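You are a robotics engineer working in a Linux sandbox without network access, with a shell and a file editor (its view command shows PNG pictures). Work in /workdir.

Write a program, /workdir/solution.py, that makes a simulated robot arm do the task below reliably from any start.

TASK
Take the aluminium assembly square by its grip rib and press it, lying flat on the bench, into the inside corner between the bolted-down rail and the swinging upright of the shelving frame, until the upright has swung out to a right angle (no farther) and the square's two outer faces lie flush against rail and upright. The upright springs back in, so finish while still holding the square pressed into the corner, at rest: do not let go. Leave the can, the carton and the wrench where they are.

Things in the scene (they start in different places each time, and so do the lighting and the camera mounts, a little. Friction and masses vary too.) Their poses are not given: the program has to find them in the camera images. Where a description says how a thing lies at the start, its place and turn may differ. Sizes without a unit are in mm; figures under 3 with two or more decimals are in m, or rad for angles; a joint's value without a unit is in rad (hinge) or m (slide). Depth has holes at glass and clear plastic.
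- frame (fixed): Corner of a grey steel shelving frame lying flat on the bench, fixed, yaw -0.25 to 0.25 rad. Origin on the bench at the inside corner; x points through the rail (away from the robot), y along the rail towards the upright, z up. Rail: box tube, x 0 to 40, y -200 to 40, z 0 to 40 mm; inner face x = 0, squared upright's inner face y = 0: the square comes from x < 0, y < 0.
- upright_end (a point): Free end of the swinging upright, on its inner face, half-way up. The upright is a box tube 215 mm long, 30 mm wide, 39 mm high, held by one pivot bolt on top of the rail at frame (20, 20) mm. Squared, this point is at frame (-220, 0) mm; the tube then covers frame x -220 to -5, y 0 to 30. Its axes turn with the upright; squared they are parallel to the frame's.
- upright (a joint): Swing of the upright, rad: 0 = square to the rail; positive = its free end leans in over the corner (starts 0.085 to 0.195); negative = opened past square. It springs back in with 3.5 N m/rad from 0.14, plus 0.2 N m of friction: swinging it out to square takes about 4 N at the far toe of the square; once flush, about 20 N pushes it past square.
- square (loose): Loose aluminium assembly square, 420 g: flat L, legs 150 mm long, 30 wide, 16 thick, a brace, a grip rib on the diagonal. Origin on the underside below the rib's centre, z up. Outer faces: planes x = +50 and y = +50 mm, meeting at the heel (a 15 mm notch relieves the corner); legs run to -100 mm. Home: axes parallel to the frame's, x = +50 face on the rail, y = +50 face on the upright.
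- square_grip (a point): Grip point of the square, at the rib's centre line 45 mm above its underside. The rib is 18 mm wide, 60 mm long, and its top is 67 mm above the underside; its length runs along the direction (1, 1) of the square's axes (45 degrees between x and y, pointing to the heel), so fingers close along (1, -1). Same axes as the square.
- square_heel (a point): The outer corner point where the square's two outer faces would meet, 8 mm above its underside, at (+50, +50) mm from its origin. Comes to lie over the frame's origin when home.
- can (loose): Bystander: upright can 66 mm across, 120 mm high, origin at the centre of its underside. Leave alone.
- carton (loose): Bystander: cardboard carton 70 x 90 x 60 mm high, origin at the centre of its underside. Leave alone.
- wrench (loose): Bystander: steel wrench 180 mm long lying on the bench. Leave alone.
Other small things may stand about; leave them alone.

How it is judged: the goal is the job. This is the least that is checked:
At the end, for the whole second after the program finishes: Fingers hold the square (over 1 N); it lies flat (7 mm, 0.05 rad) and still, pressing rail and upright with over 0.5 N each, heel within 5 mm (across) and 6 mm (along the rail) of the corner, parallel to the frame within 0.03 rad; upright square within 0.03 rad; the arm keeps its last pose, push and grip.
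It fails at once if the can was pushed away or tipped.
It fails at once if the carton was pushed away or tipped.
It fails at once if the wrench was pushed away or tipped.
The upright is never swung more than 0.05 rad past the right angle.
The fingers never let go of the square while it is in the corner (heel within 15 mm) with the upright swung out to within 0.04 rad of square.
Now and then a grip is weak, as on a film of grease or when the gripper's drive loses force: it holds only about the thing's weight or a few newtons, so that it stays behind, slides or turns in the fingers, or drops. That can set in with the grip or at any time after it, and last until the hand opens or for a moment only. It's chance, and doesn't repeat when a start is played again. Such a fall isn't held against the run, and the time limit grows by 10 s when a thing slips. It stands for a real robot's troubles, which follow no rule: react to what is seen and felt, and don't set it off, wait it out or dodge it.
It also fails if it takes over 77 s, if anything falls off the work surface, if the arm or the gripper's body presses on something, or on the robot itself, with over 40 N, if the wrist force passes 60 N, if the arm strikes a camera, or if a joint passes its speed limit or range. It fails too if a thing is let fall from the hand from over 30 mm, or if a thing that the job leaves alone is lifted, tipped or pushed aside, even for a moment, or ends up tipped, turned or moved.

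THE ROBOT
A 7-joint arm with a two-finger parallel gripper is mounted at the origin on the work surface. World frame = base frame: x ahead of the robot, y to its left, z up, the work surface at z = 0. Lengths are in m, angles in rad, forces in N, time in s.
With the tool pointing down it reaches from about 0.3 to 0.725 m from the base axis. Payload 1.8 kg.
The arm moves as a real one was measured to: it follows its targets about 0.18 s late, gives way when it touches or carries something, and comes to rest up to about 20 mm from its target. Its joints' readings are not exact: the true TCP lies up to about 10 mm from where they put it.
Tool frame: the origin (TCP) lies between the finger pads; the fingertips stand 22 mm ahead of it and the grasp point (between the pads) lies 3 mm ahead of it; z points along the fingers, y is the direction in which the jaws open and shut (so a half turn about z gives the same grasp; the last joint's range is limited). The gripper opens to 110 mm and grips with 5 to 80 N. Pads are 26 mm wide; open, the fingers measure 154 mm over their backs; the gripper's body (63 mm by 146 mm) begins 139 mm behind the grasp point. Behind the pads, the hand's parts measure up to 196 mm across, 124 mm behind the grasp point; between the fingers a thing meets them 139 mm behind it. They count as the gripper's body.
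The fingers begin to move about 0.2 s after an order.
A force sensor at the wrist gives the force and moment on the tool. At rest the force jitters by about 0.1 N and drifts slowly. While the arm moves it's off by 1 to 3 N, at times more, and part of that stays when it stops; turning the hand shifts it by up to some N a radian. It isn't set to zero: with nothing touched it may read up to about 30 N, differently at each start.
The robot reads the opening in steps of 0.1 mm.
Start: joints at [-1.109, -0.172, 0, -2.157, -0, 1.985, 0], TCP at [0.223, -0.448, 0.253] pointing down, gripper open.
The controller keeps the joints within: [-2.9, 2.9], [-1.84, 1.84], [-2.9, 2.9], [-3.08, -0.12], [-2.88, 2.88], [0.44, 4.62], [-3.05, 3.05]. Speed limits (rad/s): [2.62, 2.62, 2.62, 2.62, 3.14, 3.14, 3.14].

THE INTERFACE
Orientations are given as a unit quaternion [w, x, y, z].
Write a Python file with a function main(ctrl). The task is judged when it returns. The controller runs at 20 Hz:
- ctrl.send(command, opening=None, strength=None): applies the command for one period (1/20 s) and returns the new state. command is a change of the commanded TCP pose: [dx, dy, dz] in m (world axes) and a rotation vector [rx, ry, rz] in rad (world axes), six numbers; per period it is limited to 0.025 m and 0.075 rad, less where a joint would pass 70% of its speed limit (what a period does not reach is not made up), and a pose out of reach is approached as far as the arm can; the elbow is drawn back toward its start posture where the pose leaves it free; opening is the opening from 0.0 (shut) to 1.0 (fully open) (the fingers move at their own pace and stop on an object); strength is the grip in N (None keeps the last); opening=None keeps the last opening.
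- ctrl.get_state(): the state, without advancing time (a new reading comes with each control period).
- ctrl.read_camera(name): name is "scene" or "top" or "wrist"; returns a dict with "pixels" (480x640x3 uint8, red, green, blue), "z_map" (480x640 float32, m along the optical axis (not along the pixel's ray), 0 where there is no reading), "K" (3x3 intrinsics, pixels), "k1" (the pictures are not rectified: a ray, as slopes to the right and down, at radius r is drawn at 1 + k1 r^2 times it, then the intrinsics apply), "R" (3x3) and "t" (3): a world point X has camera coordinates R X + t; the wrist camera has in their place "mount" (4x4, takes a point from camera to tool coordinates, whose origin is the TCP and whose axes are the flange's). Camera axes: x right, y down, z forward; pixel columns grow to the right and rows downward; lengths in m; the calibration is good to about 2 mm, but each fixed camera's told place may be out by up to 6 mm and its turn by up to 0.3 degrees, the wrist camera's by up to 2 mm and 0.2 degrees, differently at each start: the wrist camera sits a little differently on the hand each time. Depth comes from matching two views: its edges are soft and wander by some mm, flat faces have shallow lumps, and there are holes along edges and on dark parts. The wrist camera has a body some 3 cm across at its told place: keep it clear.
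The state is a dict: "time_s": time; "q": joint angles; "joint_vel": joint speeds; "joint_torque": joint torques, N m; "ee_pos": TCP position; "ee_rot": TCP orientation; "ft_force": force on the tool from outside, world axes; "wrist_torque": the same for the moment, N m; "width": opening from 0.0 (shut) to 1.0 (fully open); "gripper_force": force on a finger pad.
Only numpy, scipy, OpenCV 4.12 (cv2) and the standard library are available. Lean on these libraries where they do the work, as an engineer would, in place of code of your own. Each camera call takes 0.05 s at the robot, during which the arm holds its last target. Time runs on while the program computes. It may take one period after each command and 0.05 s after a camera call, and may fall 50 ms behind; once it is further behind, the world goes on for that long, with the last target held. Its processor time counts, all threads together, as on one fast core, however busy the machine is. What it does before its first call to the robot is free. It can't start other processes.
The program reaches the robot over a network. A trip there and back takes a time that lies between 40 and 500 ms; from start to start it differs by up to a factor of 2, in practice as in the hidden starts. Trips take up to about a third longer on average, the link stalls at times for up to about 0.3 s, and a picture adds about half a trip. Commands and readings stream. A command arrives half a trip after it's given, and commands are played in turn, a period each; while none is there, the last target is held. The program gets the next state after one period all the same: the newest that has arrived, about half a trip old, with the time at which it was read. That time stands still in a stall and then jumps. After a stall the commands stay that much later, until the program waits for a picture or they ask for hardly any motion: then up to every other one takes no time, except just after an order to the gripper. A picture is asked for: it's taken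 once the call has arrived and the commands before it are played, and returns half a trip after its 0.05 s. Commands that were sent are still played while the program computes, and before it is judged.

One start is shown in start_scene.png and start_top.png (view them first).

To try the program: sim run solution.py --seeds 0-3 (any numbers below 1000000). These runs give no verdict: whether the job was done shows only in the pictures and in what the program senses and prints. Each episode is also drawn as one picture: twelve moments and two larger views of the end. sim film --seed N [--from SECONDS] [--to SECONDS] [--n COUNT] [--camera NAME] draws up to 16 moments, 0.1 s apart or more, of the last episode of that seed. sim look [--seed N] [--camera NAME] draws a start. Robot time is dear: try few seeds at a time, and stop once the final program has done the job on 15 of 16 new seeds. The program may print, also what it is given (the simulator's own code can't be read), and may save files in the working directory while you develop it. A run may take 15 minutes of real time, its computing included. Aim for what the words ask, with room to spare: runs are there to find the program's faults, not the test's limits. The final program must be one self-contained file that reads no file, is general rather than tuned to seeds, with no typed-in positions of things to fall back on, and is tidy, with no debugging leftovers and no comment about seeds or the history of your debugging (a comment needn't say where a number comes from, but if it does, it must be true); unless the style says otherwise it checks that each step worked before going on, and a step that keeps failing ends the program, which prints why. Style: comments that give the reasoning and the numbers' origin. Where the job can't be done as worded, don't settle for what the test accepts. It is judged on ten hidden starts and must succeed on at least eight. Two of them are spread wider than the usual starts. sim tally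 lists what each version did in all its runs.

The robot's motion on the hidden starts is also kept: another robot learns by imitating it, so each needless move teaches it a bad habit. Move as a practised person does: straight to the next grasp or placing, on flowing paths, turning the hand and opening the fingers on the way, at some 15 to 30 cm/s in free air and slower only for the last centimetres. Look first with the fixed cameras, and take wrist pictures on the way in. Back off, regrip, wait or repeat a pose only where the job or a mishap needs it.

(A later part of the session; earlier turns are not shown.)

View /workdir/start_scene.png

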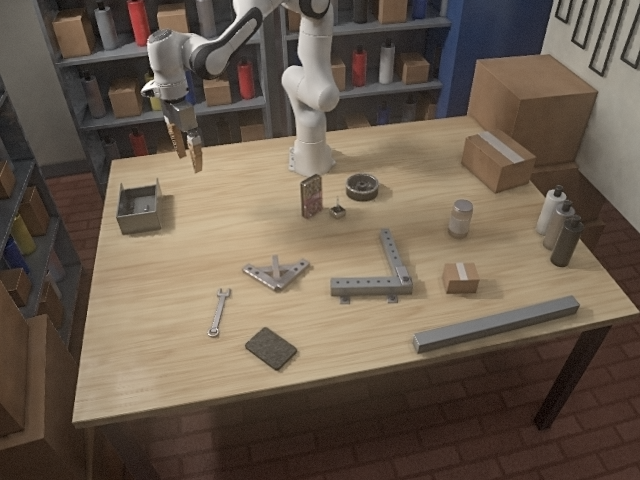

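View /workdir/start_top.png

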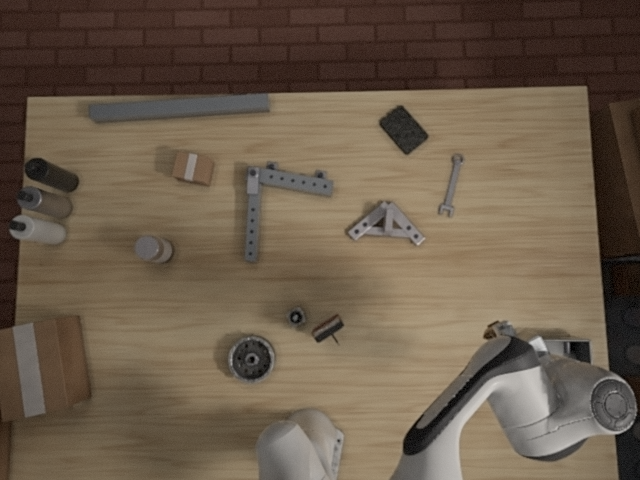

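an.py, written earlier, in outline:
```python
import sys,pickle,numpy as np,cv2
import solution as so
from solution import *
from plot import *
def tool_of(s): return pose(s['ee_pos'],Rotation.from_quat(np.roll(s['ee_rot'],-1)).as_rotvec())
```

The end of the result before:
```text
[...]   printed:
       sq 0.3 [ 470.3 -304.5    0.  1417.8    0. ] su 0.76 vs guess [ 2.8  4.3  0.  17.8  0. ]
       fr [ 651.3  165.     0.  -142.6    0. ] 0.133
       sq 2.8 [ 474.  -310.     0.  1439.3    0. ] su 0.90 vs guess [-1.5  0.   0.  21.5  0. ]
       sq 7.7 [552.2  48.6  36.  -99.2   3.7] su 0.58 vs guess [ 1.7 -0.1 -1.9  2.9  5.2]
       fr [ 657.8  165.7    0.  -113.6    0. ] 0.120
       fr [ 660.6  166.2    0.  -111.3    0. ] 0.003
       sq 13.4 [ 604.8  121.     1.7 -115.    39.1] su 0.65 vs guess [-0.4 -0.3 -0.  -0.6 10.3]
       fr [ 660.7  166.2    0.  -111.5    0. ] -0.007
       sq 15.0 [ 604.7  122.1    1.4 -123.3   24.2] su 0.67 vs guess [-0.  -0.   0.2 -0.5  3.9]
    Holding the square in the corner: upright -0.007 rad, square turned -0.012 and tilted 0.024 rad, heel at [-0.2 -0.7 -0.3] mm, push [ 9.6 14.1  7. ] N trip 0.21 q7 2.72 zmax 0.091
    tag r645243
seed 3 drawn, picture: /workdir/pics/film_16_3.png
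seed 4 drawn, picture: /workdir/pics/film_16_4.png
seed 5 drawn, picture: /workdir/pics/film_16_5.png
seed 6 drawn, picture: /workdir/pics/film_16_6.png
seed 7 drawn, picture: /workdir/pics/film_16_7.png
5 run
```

```bash
cd /workdir; python3 an.py r645243; cp v.png v3.png; python3 an.py r826082
```

View /workdir/v.png

View /workdir/v2.png

View /workdir/v3.png

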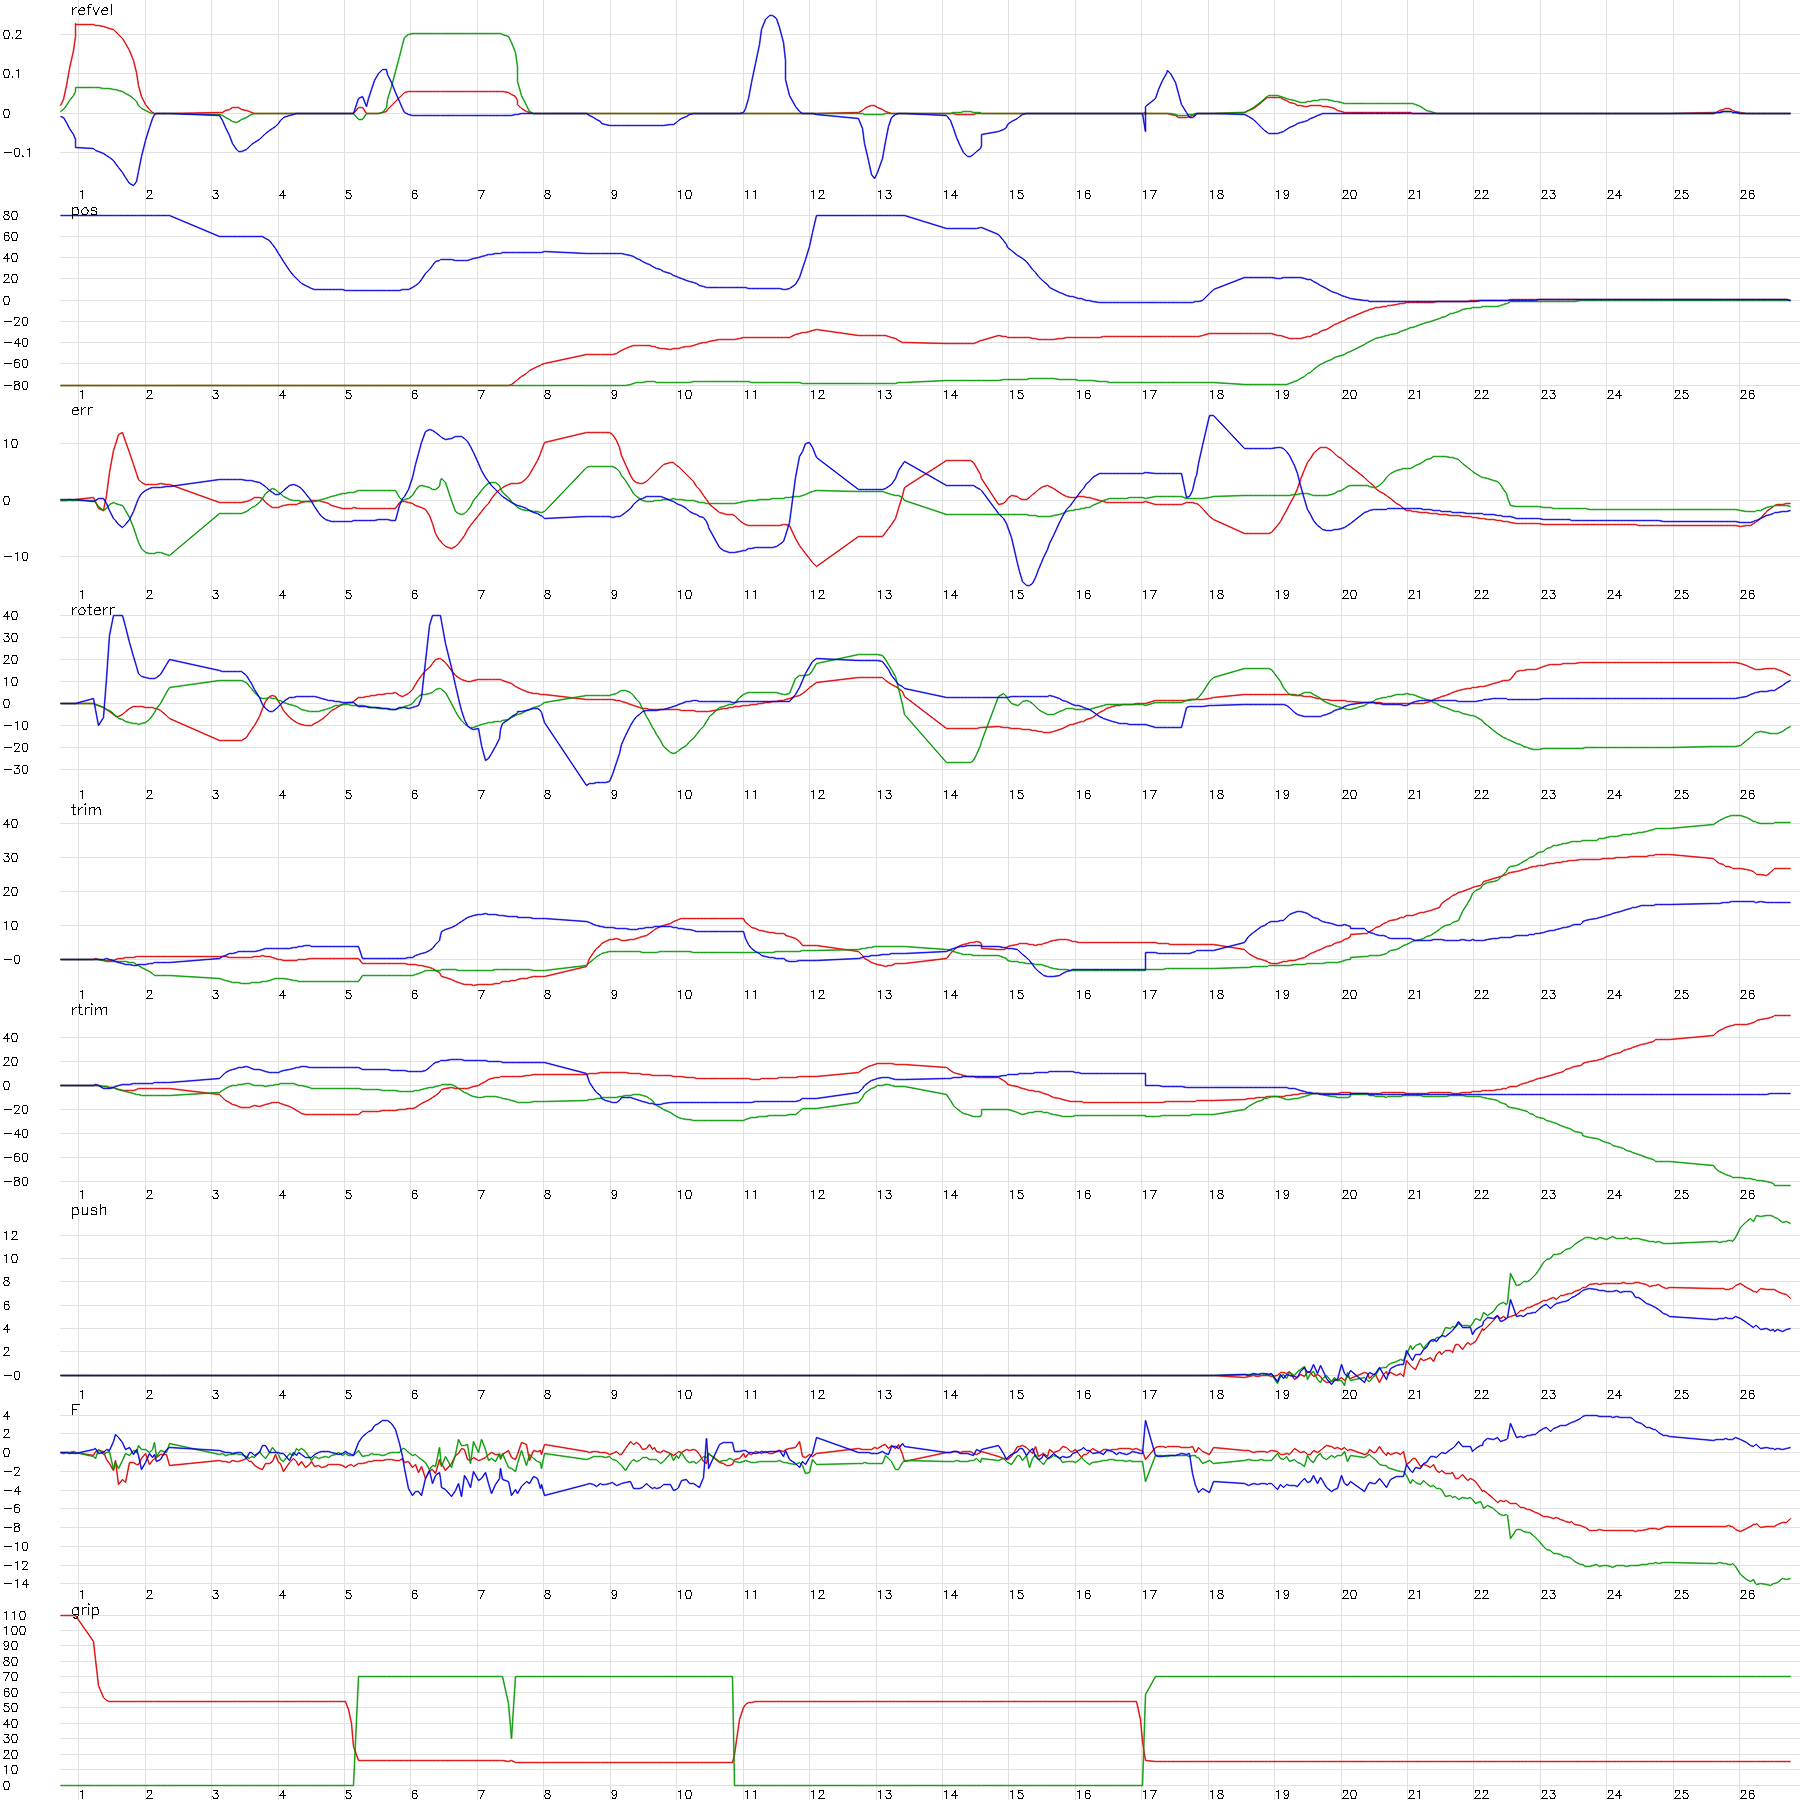

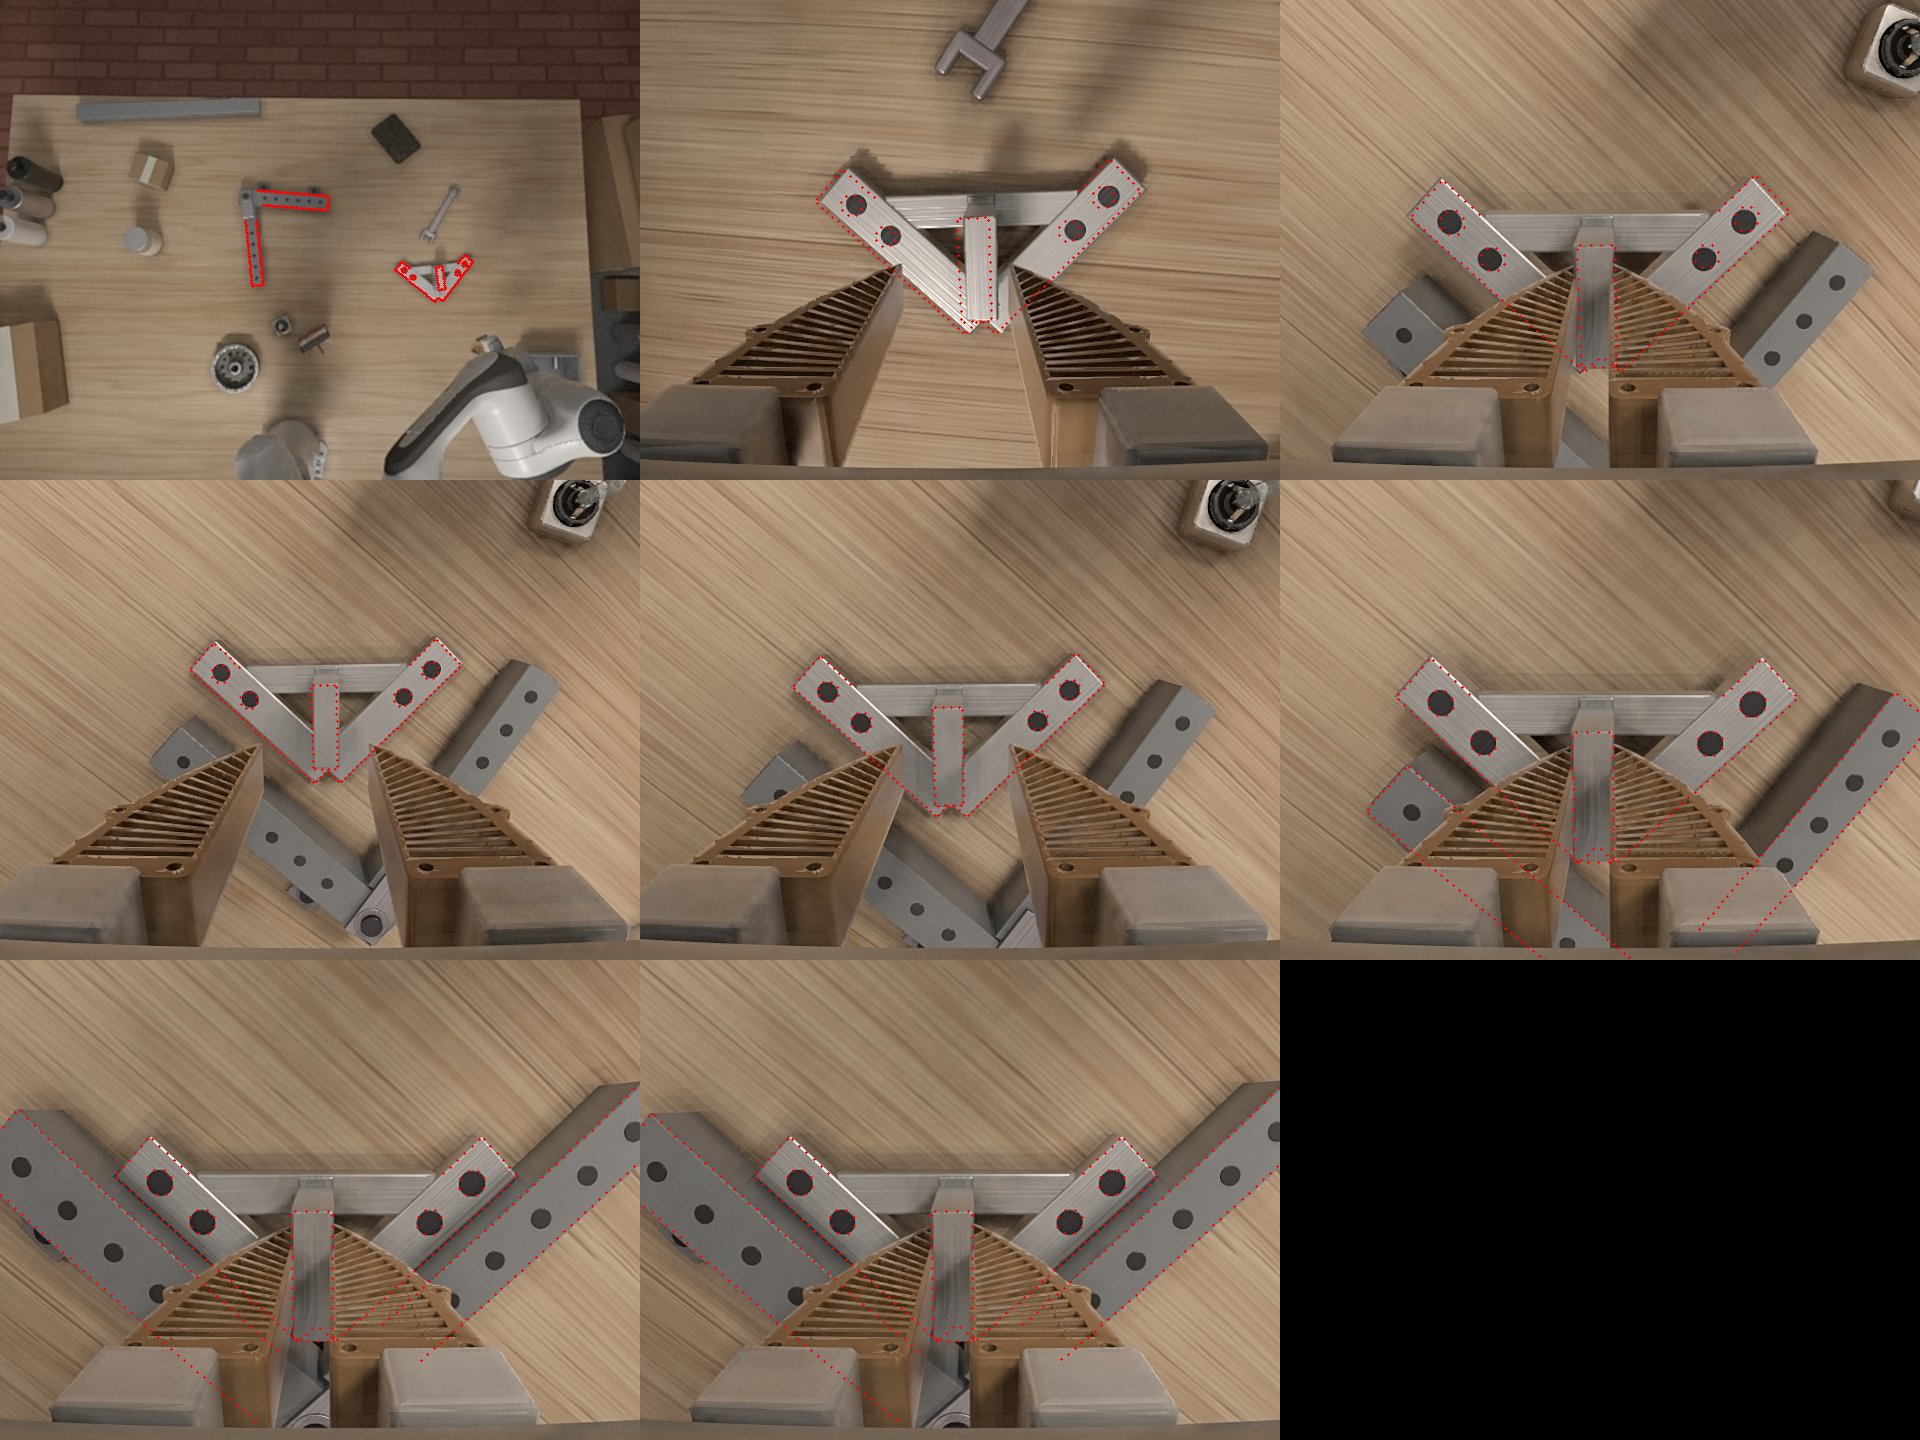

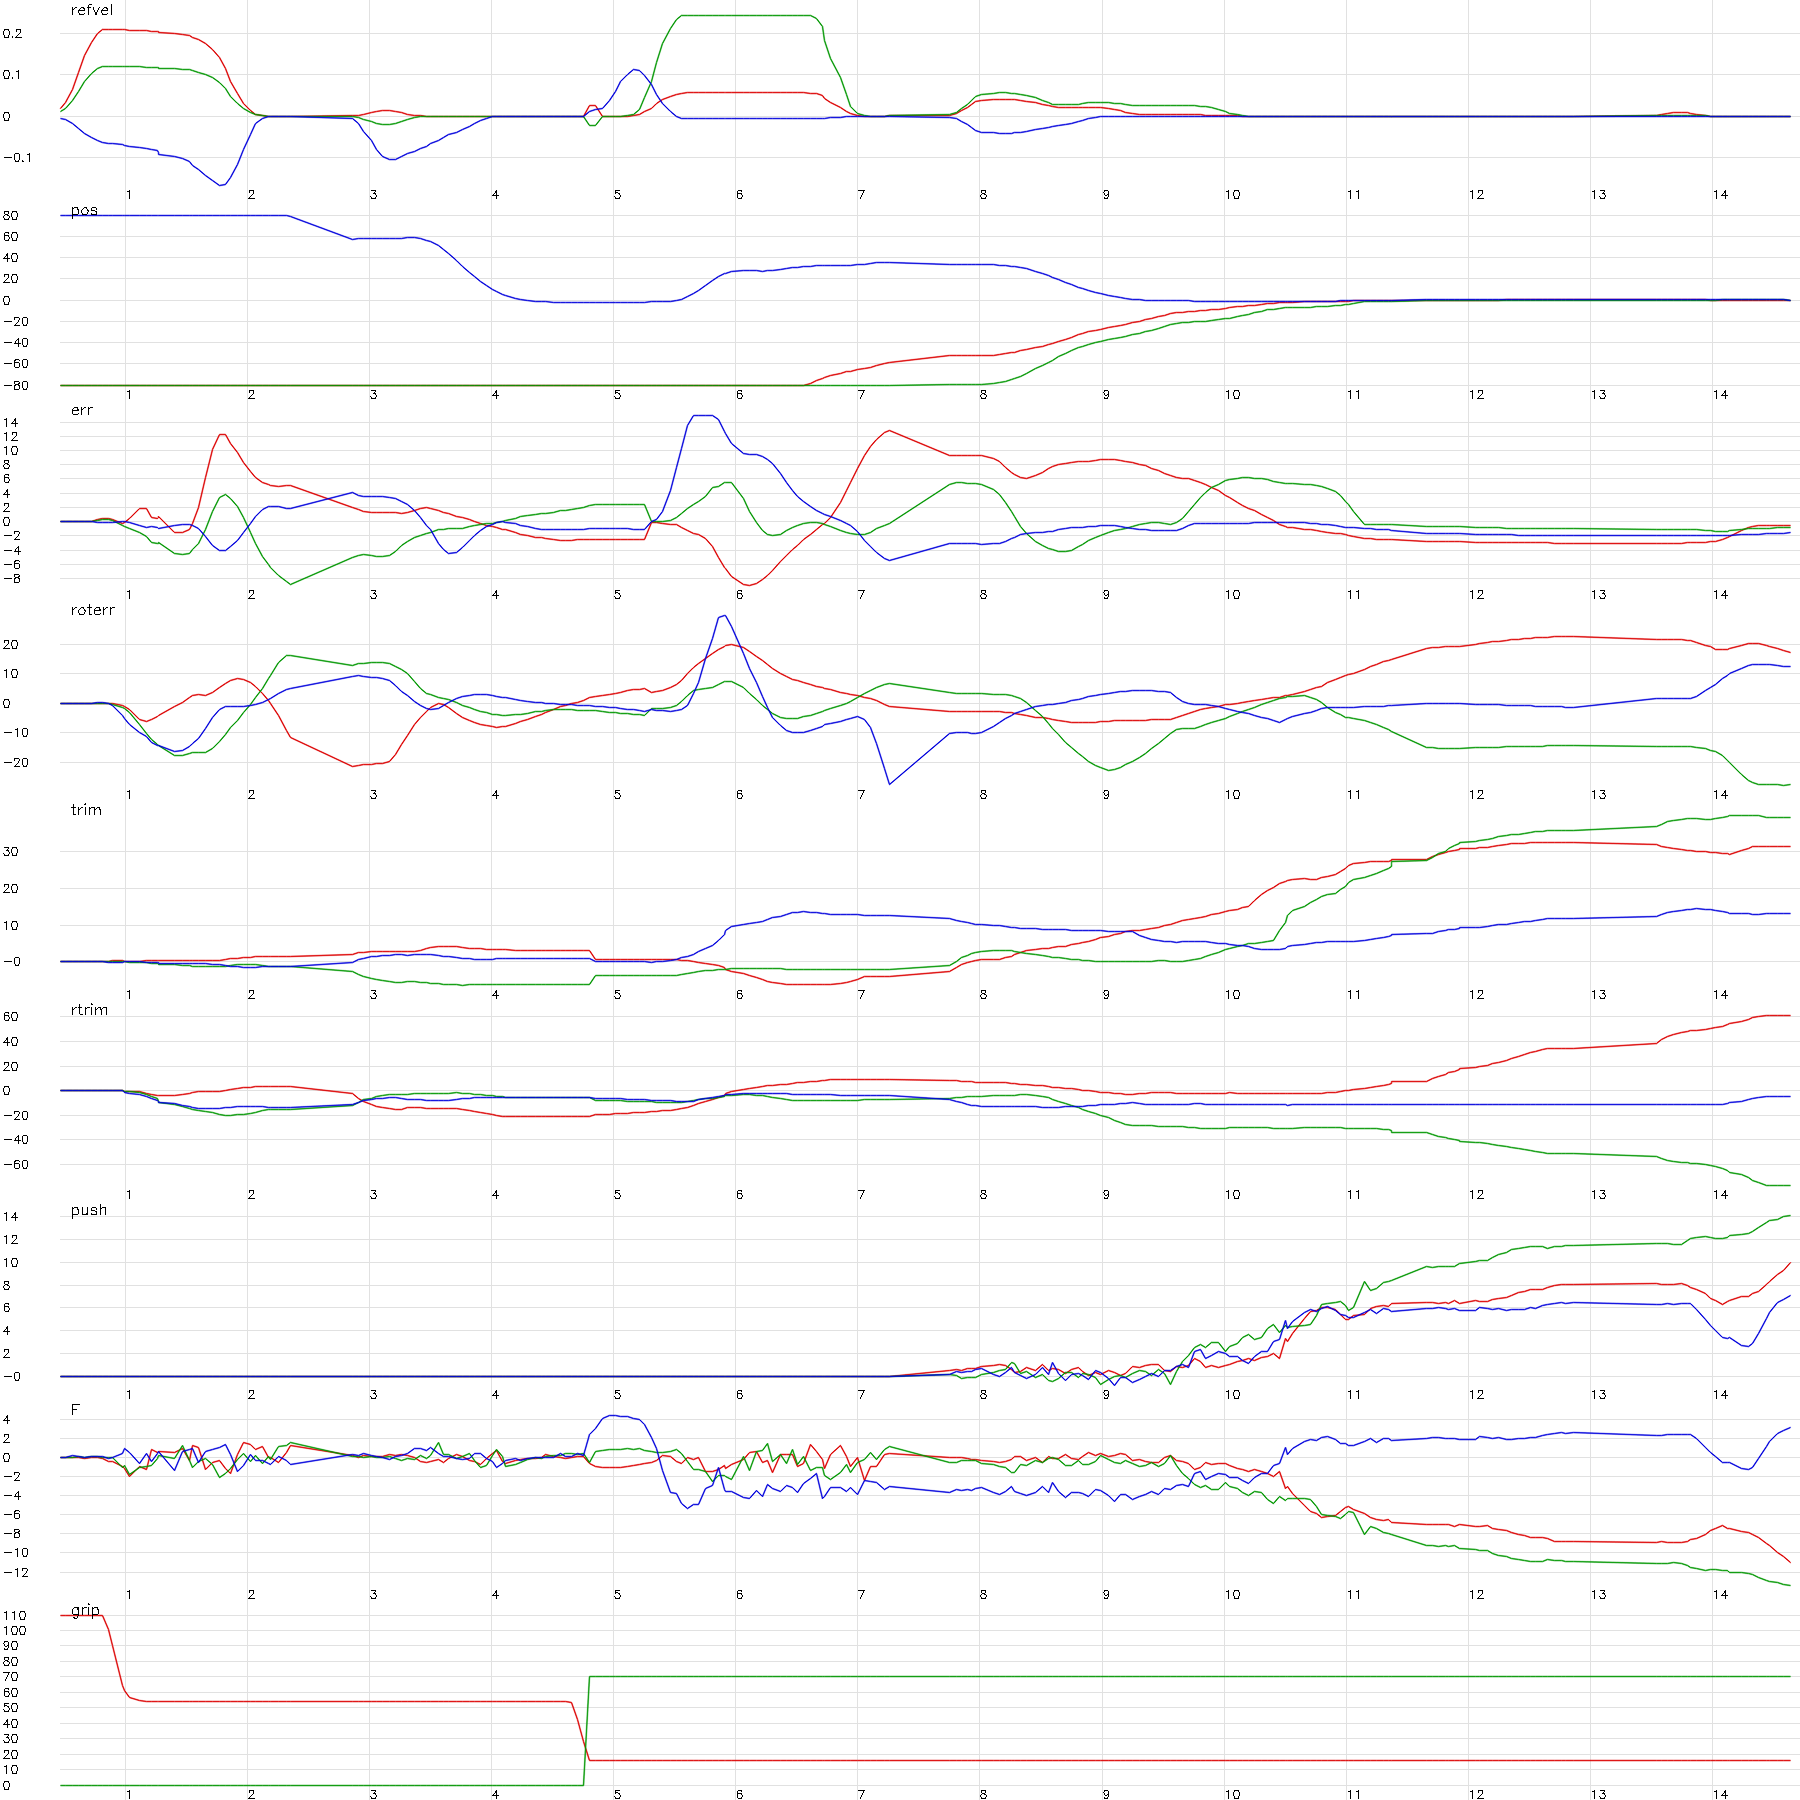

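```bash
cd /workdir; cat > a5.py <<'E'
import sys,pickle,itertools
from an import *
np.set_printoptions(suppress=True,linewidth=200,precision=1)
for tag in sys.argv[1:]:
  log,shots,notes=pickle.load(open('data/%s.pkl'%tag,'rb'));tr=notes[-1]
  w=[(round(l[2]['width']*110,1),l[2]['time_s'],l[2]['gripper_force']) for l in log if l[2]['width']<.18]
  print(tag,[(k,round(g[0][1],2),int(g[0][2])) for k,g in ((k,list(g)) for k,g in itertools.groupby(w,lambda x:x[0]))])
  for i,(n,r,b,a,k) in enumerate(shots):
    x={y[0]:y for y in notes[:-1] if y[1]==i}
    if n=='wrist' and len(x)==2 and abs(x['F'][3])<.04:
      off=inv(x['F'][2])@x['S'][2];print('  true tilt',Rotation.from_matrix(off[:3,:3]).as_rotvec()*1e3,'reading err',-tr[k-1][3][3:]*1e3,'rtrim',tr[k-1][2][3:]*1e3,'push',tr[k-1][4])
E
python3 a5.py r593988 r598116 r614114 r826082 r645243
```

```text
r593988 [(15.7, 5.54, 69)]
  true tilt [-12.   16.7 -14.9] reading err [-11.9   9.3 -12.1] rtrim [ 47.7 -32.6  -5.6] push [ 7.6 11.9  3.8]
r598116 [(15.8, 5.74, 69)]
  true tilt [-11.   18.4  -4.1] reading err [-8.4 16.2 -8.3] rtrim [ 43.8 -70.8  -1.2] push [ 6.5 12.7  3.4]
r614114 [(15.7, 5.17, 69), (15.8, 10.89, 70), (15.7, 11.56, 69)]
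  true tilt [-16.4  13.4  -8.6] reading err [-13.4  13.9  -7.8] rtrim [ 50.3 -38.1  -6.3] push [ 7.8 12.1  5.3]
r826082 [(15.7, 5.22, 70), (15.3, 7.47, 52), (16.0, 7.52, 30), (14.6, 7.58, 70), (19.5, 10.88, 0), (15.9, 17.05, 58), (15.3, 17.21, 69)]
  true tilt [-24.6  25.4   1.7] reading err [-18.6  19.9  -2.1] rtrim [ 38.  -62.8  -7.1] push [ 7.5 11.3  5.1]
  true tilt [-12.7  11.  -10.7] reading err [-12.5  10.5 -10.1] rtrim [ 58.6 -82.5  -6.7] push [ 6.5 13.   4. ]
r645243 [(15.7, 4.8, 69), (15.8, 5.12, 69), (15.7, 5.35, 69)]
  true tilt [-32.2  22.1  -3.4] reading err [-22.7  14.3   1.3] rtrim [ 34.5 -50.7 -11.2] push [ 8.  11.4  6.5]
  true tilt [-13.8  19.9 -11.7] reading err [-17.1  27.6 -12.3] rtrim [ 61.5 -76.6  -5. ] push [ 9.9 14.1  7.1]
```

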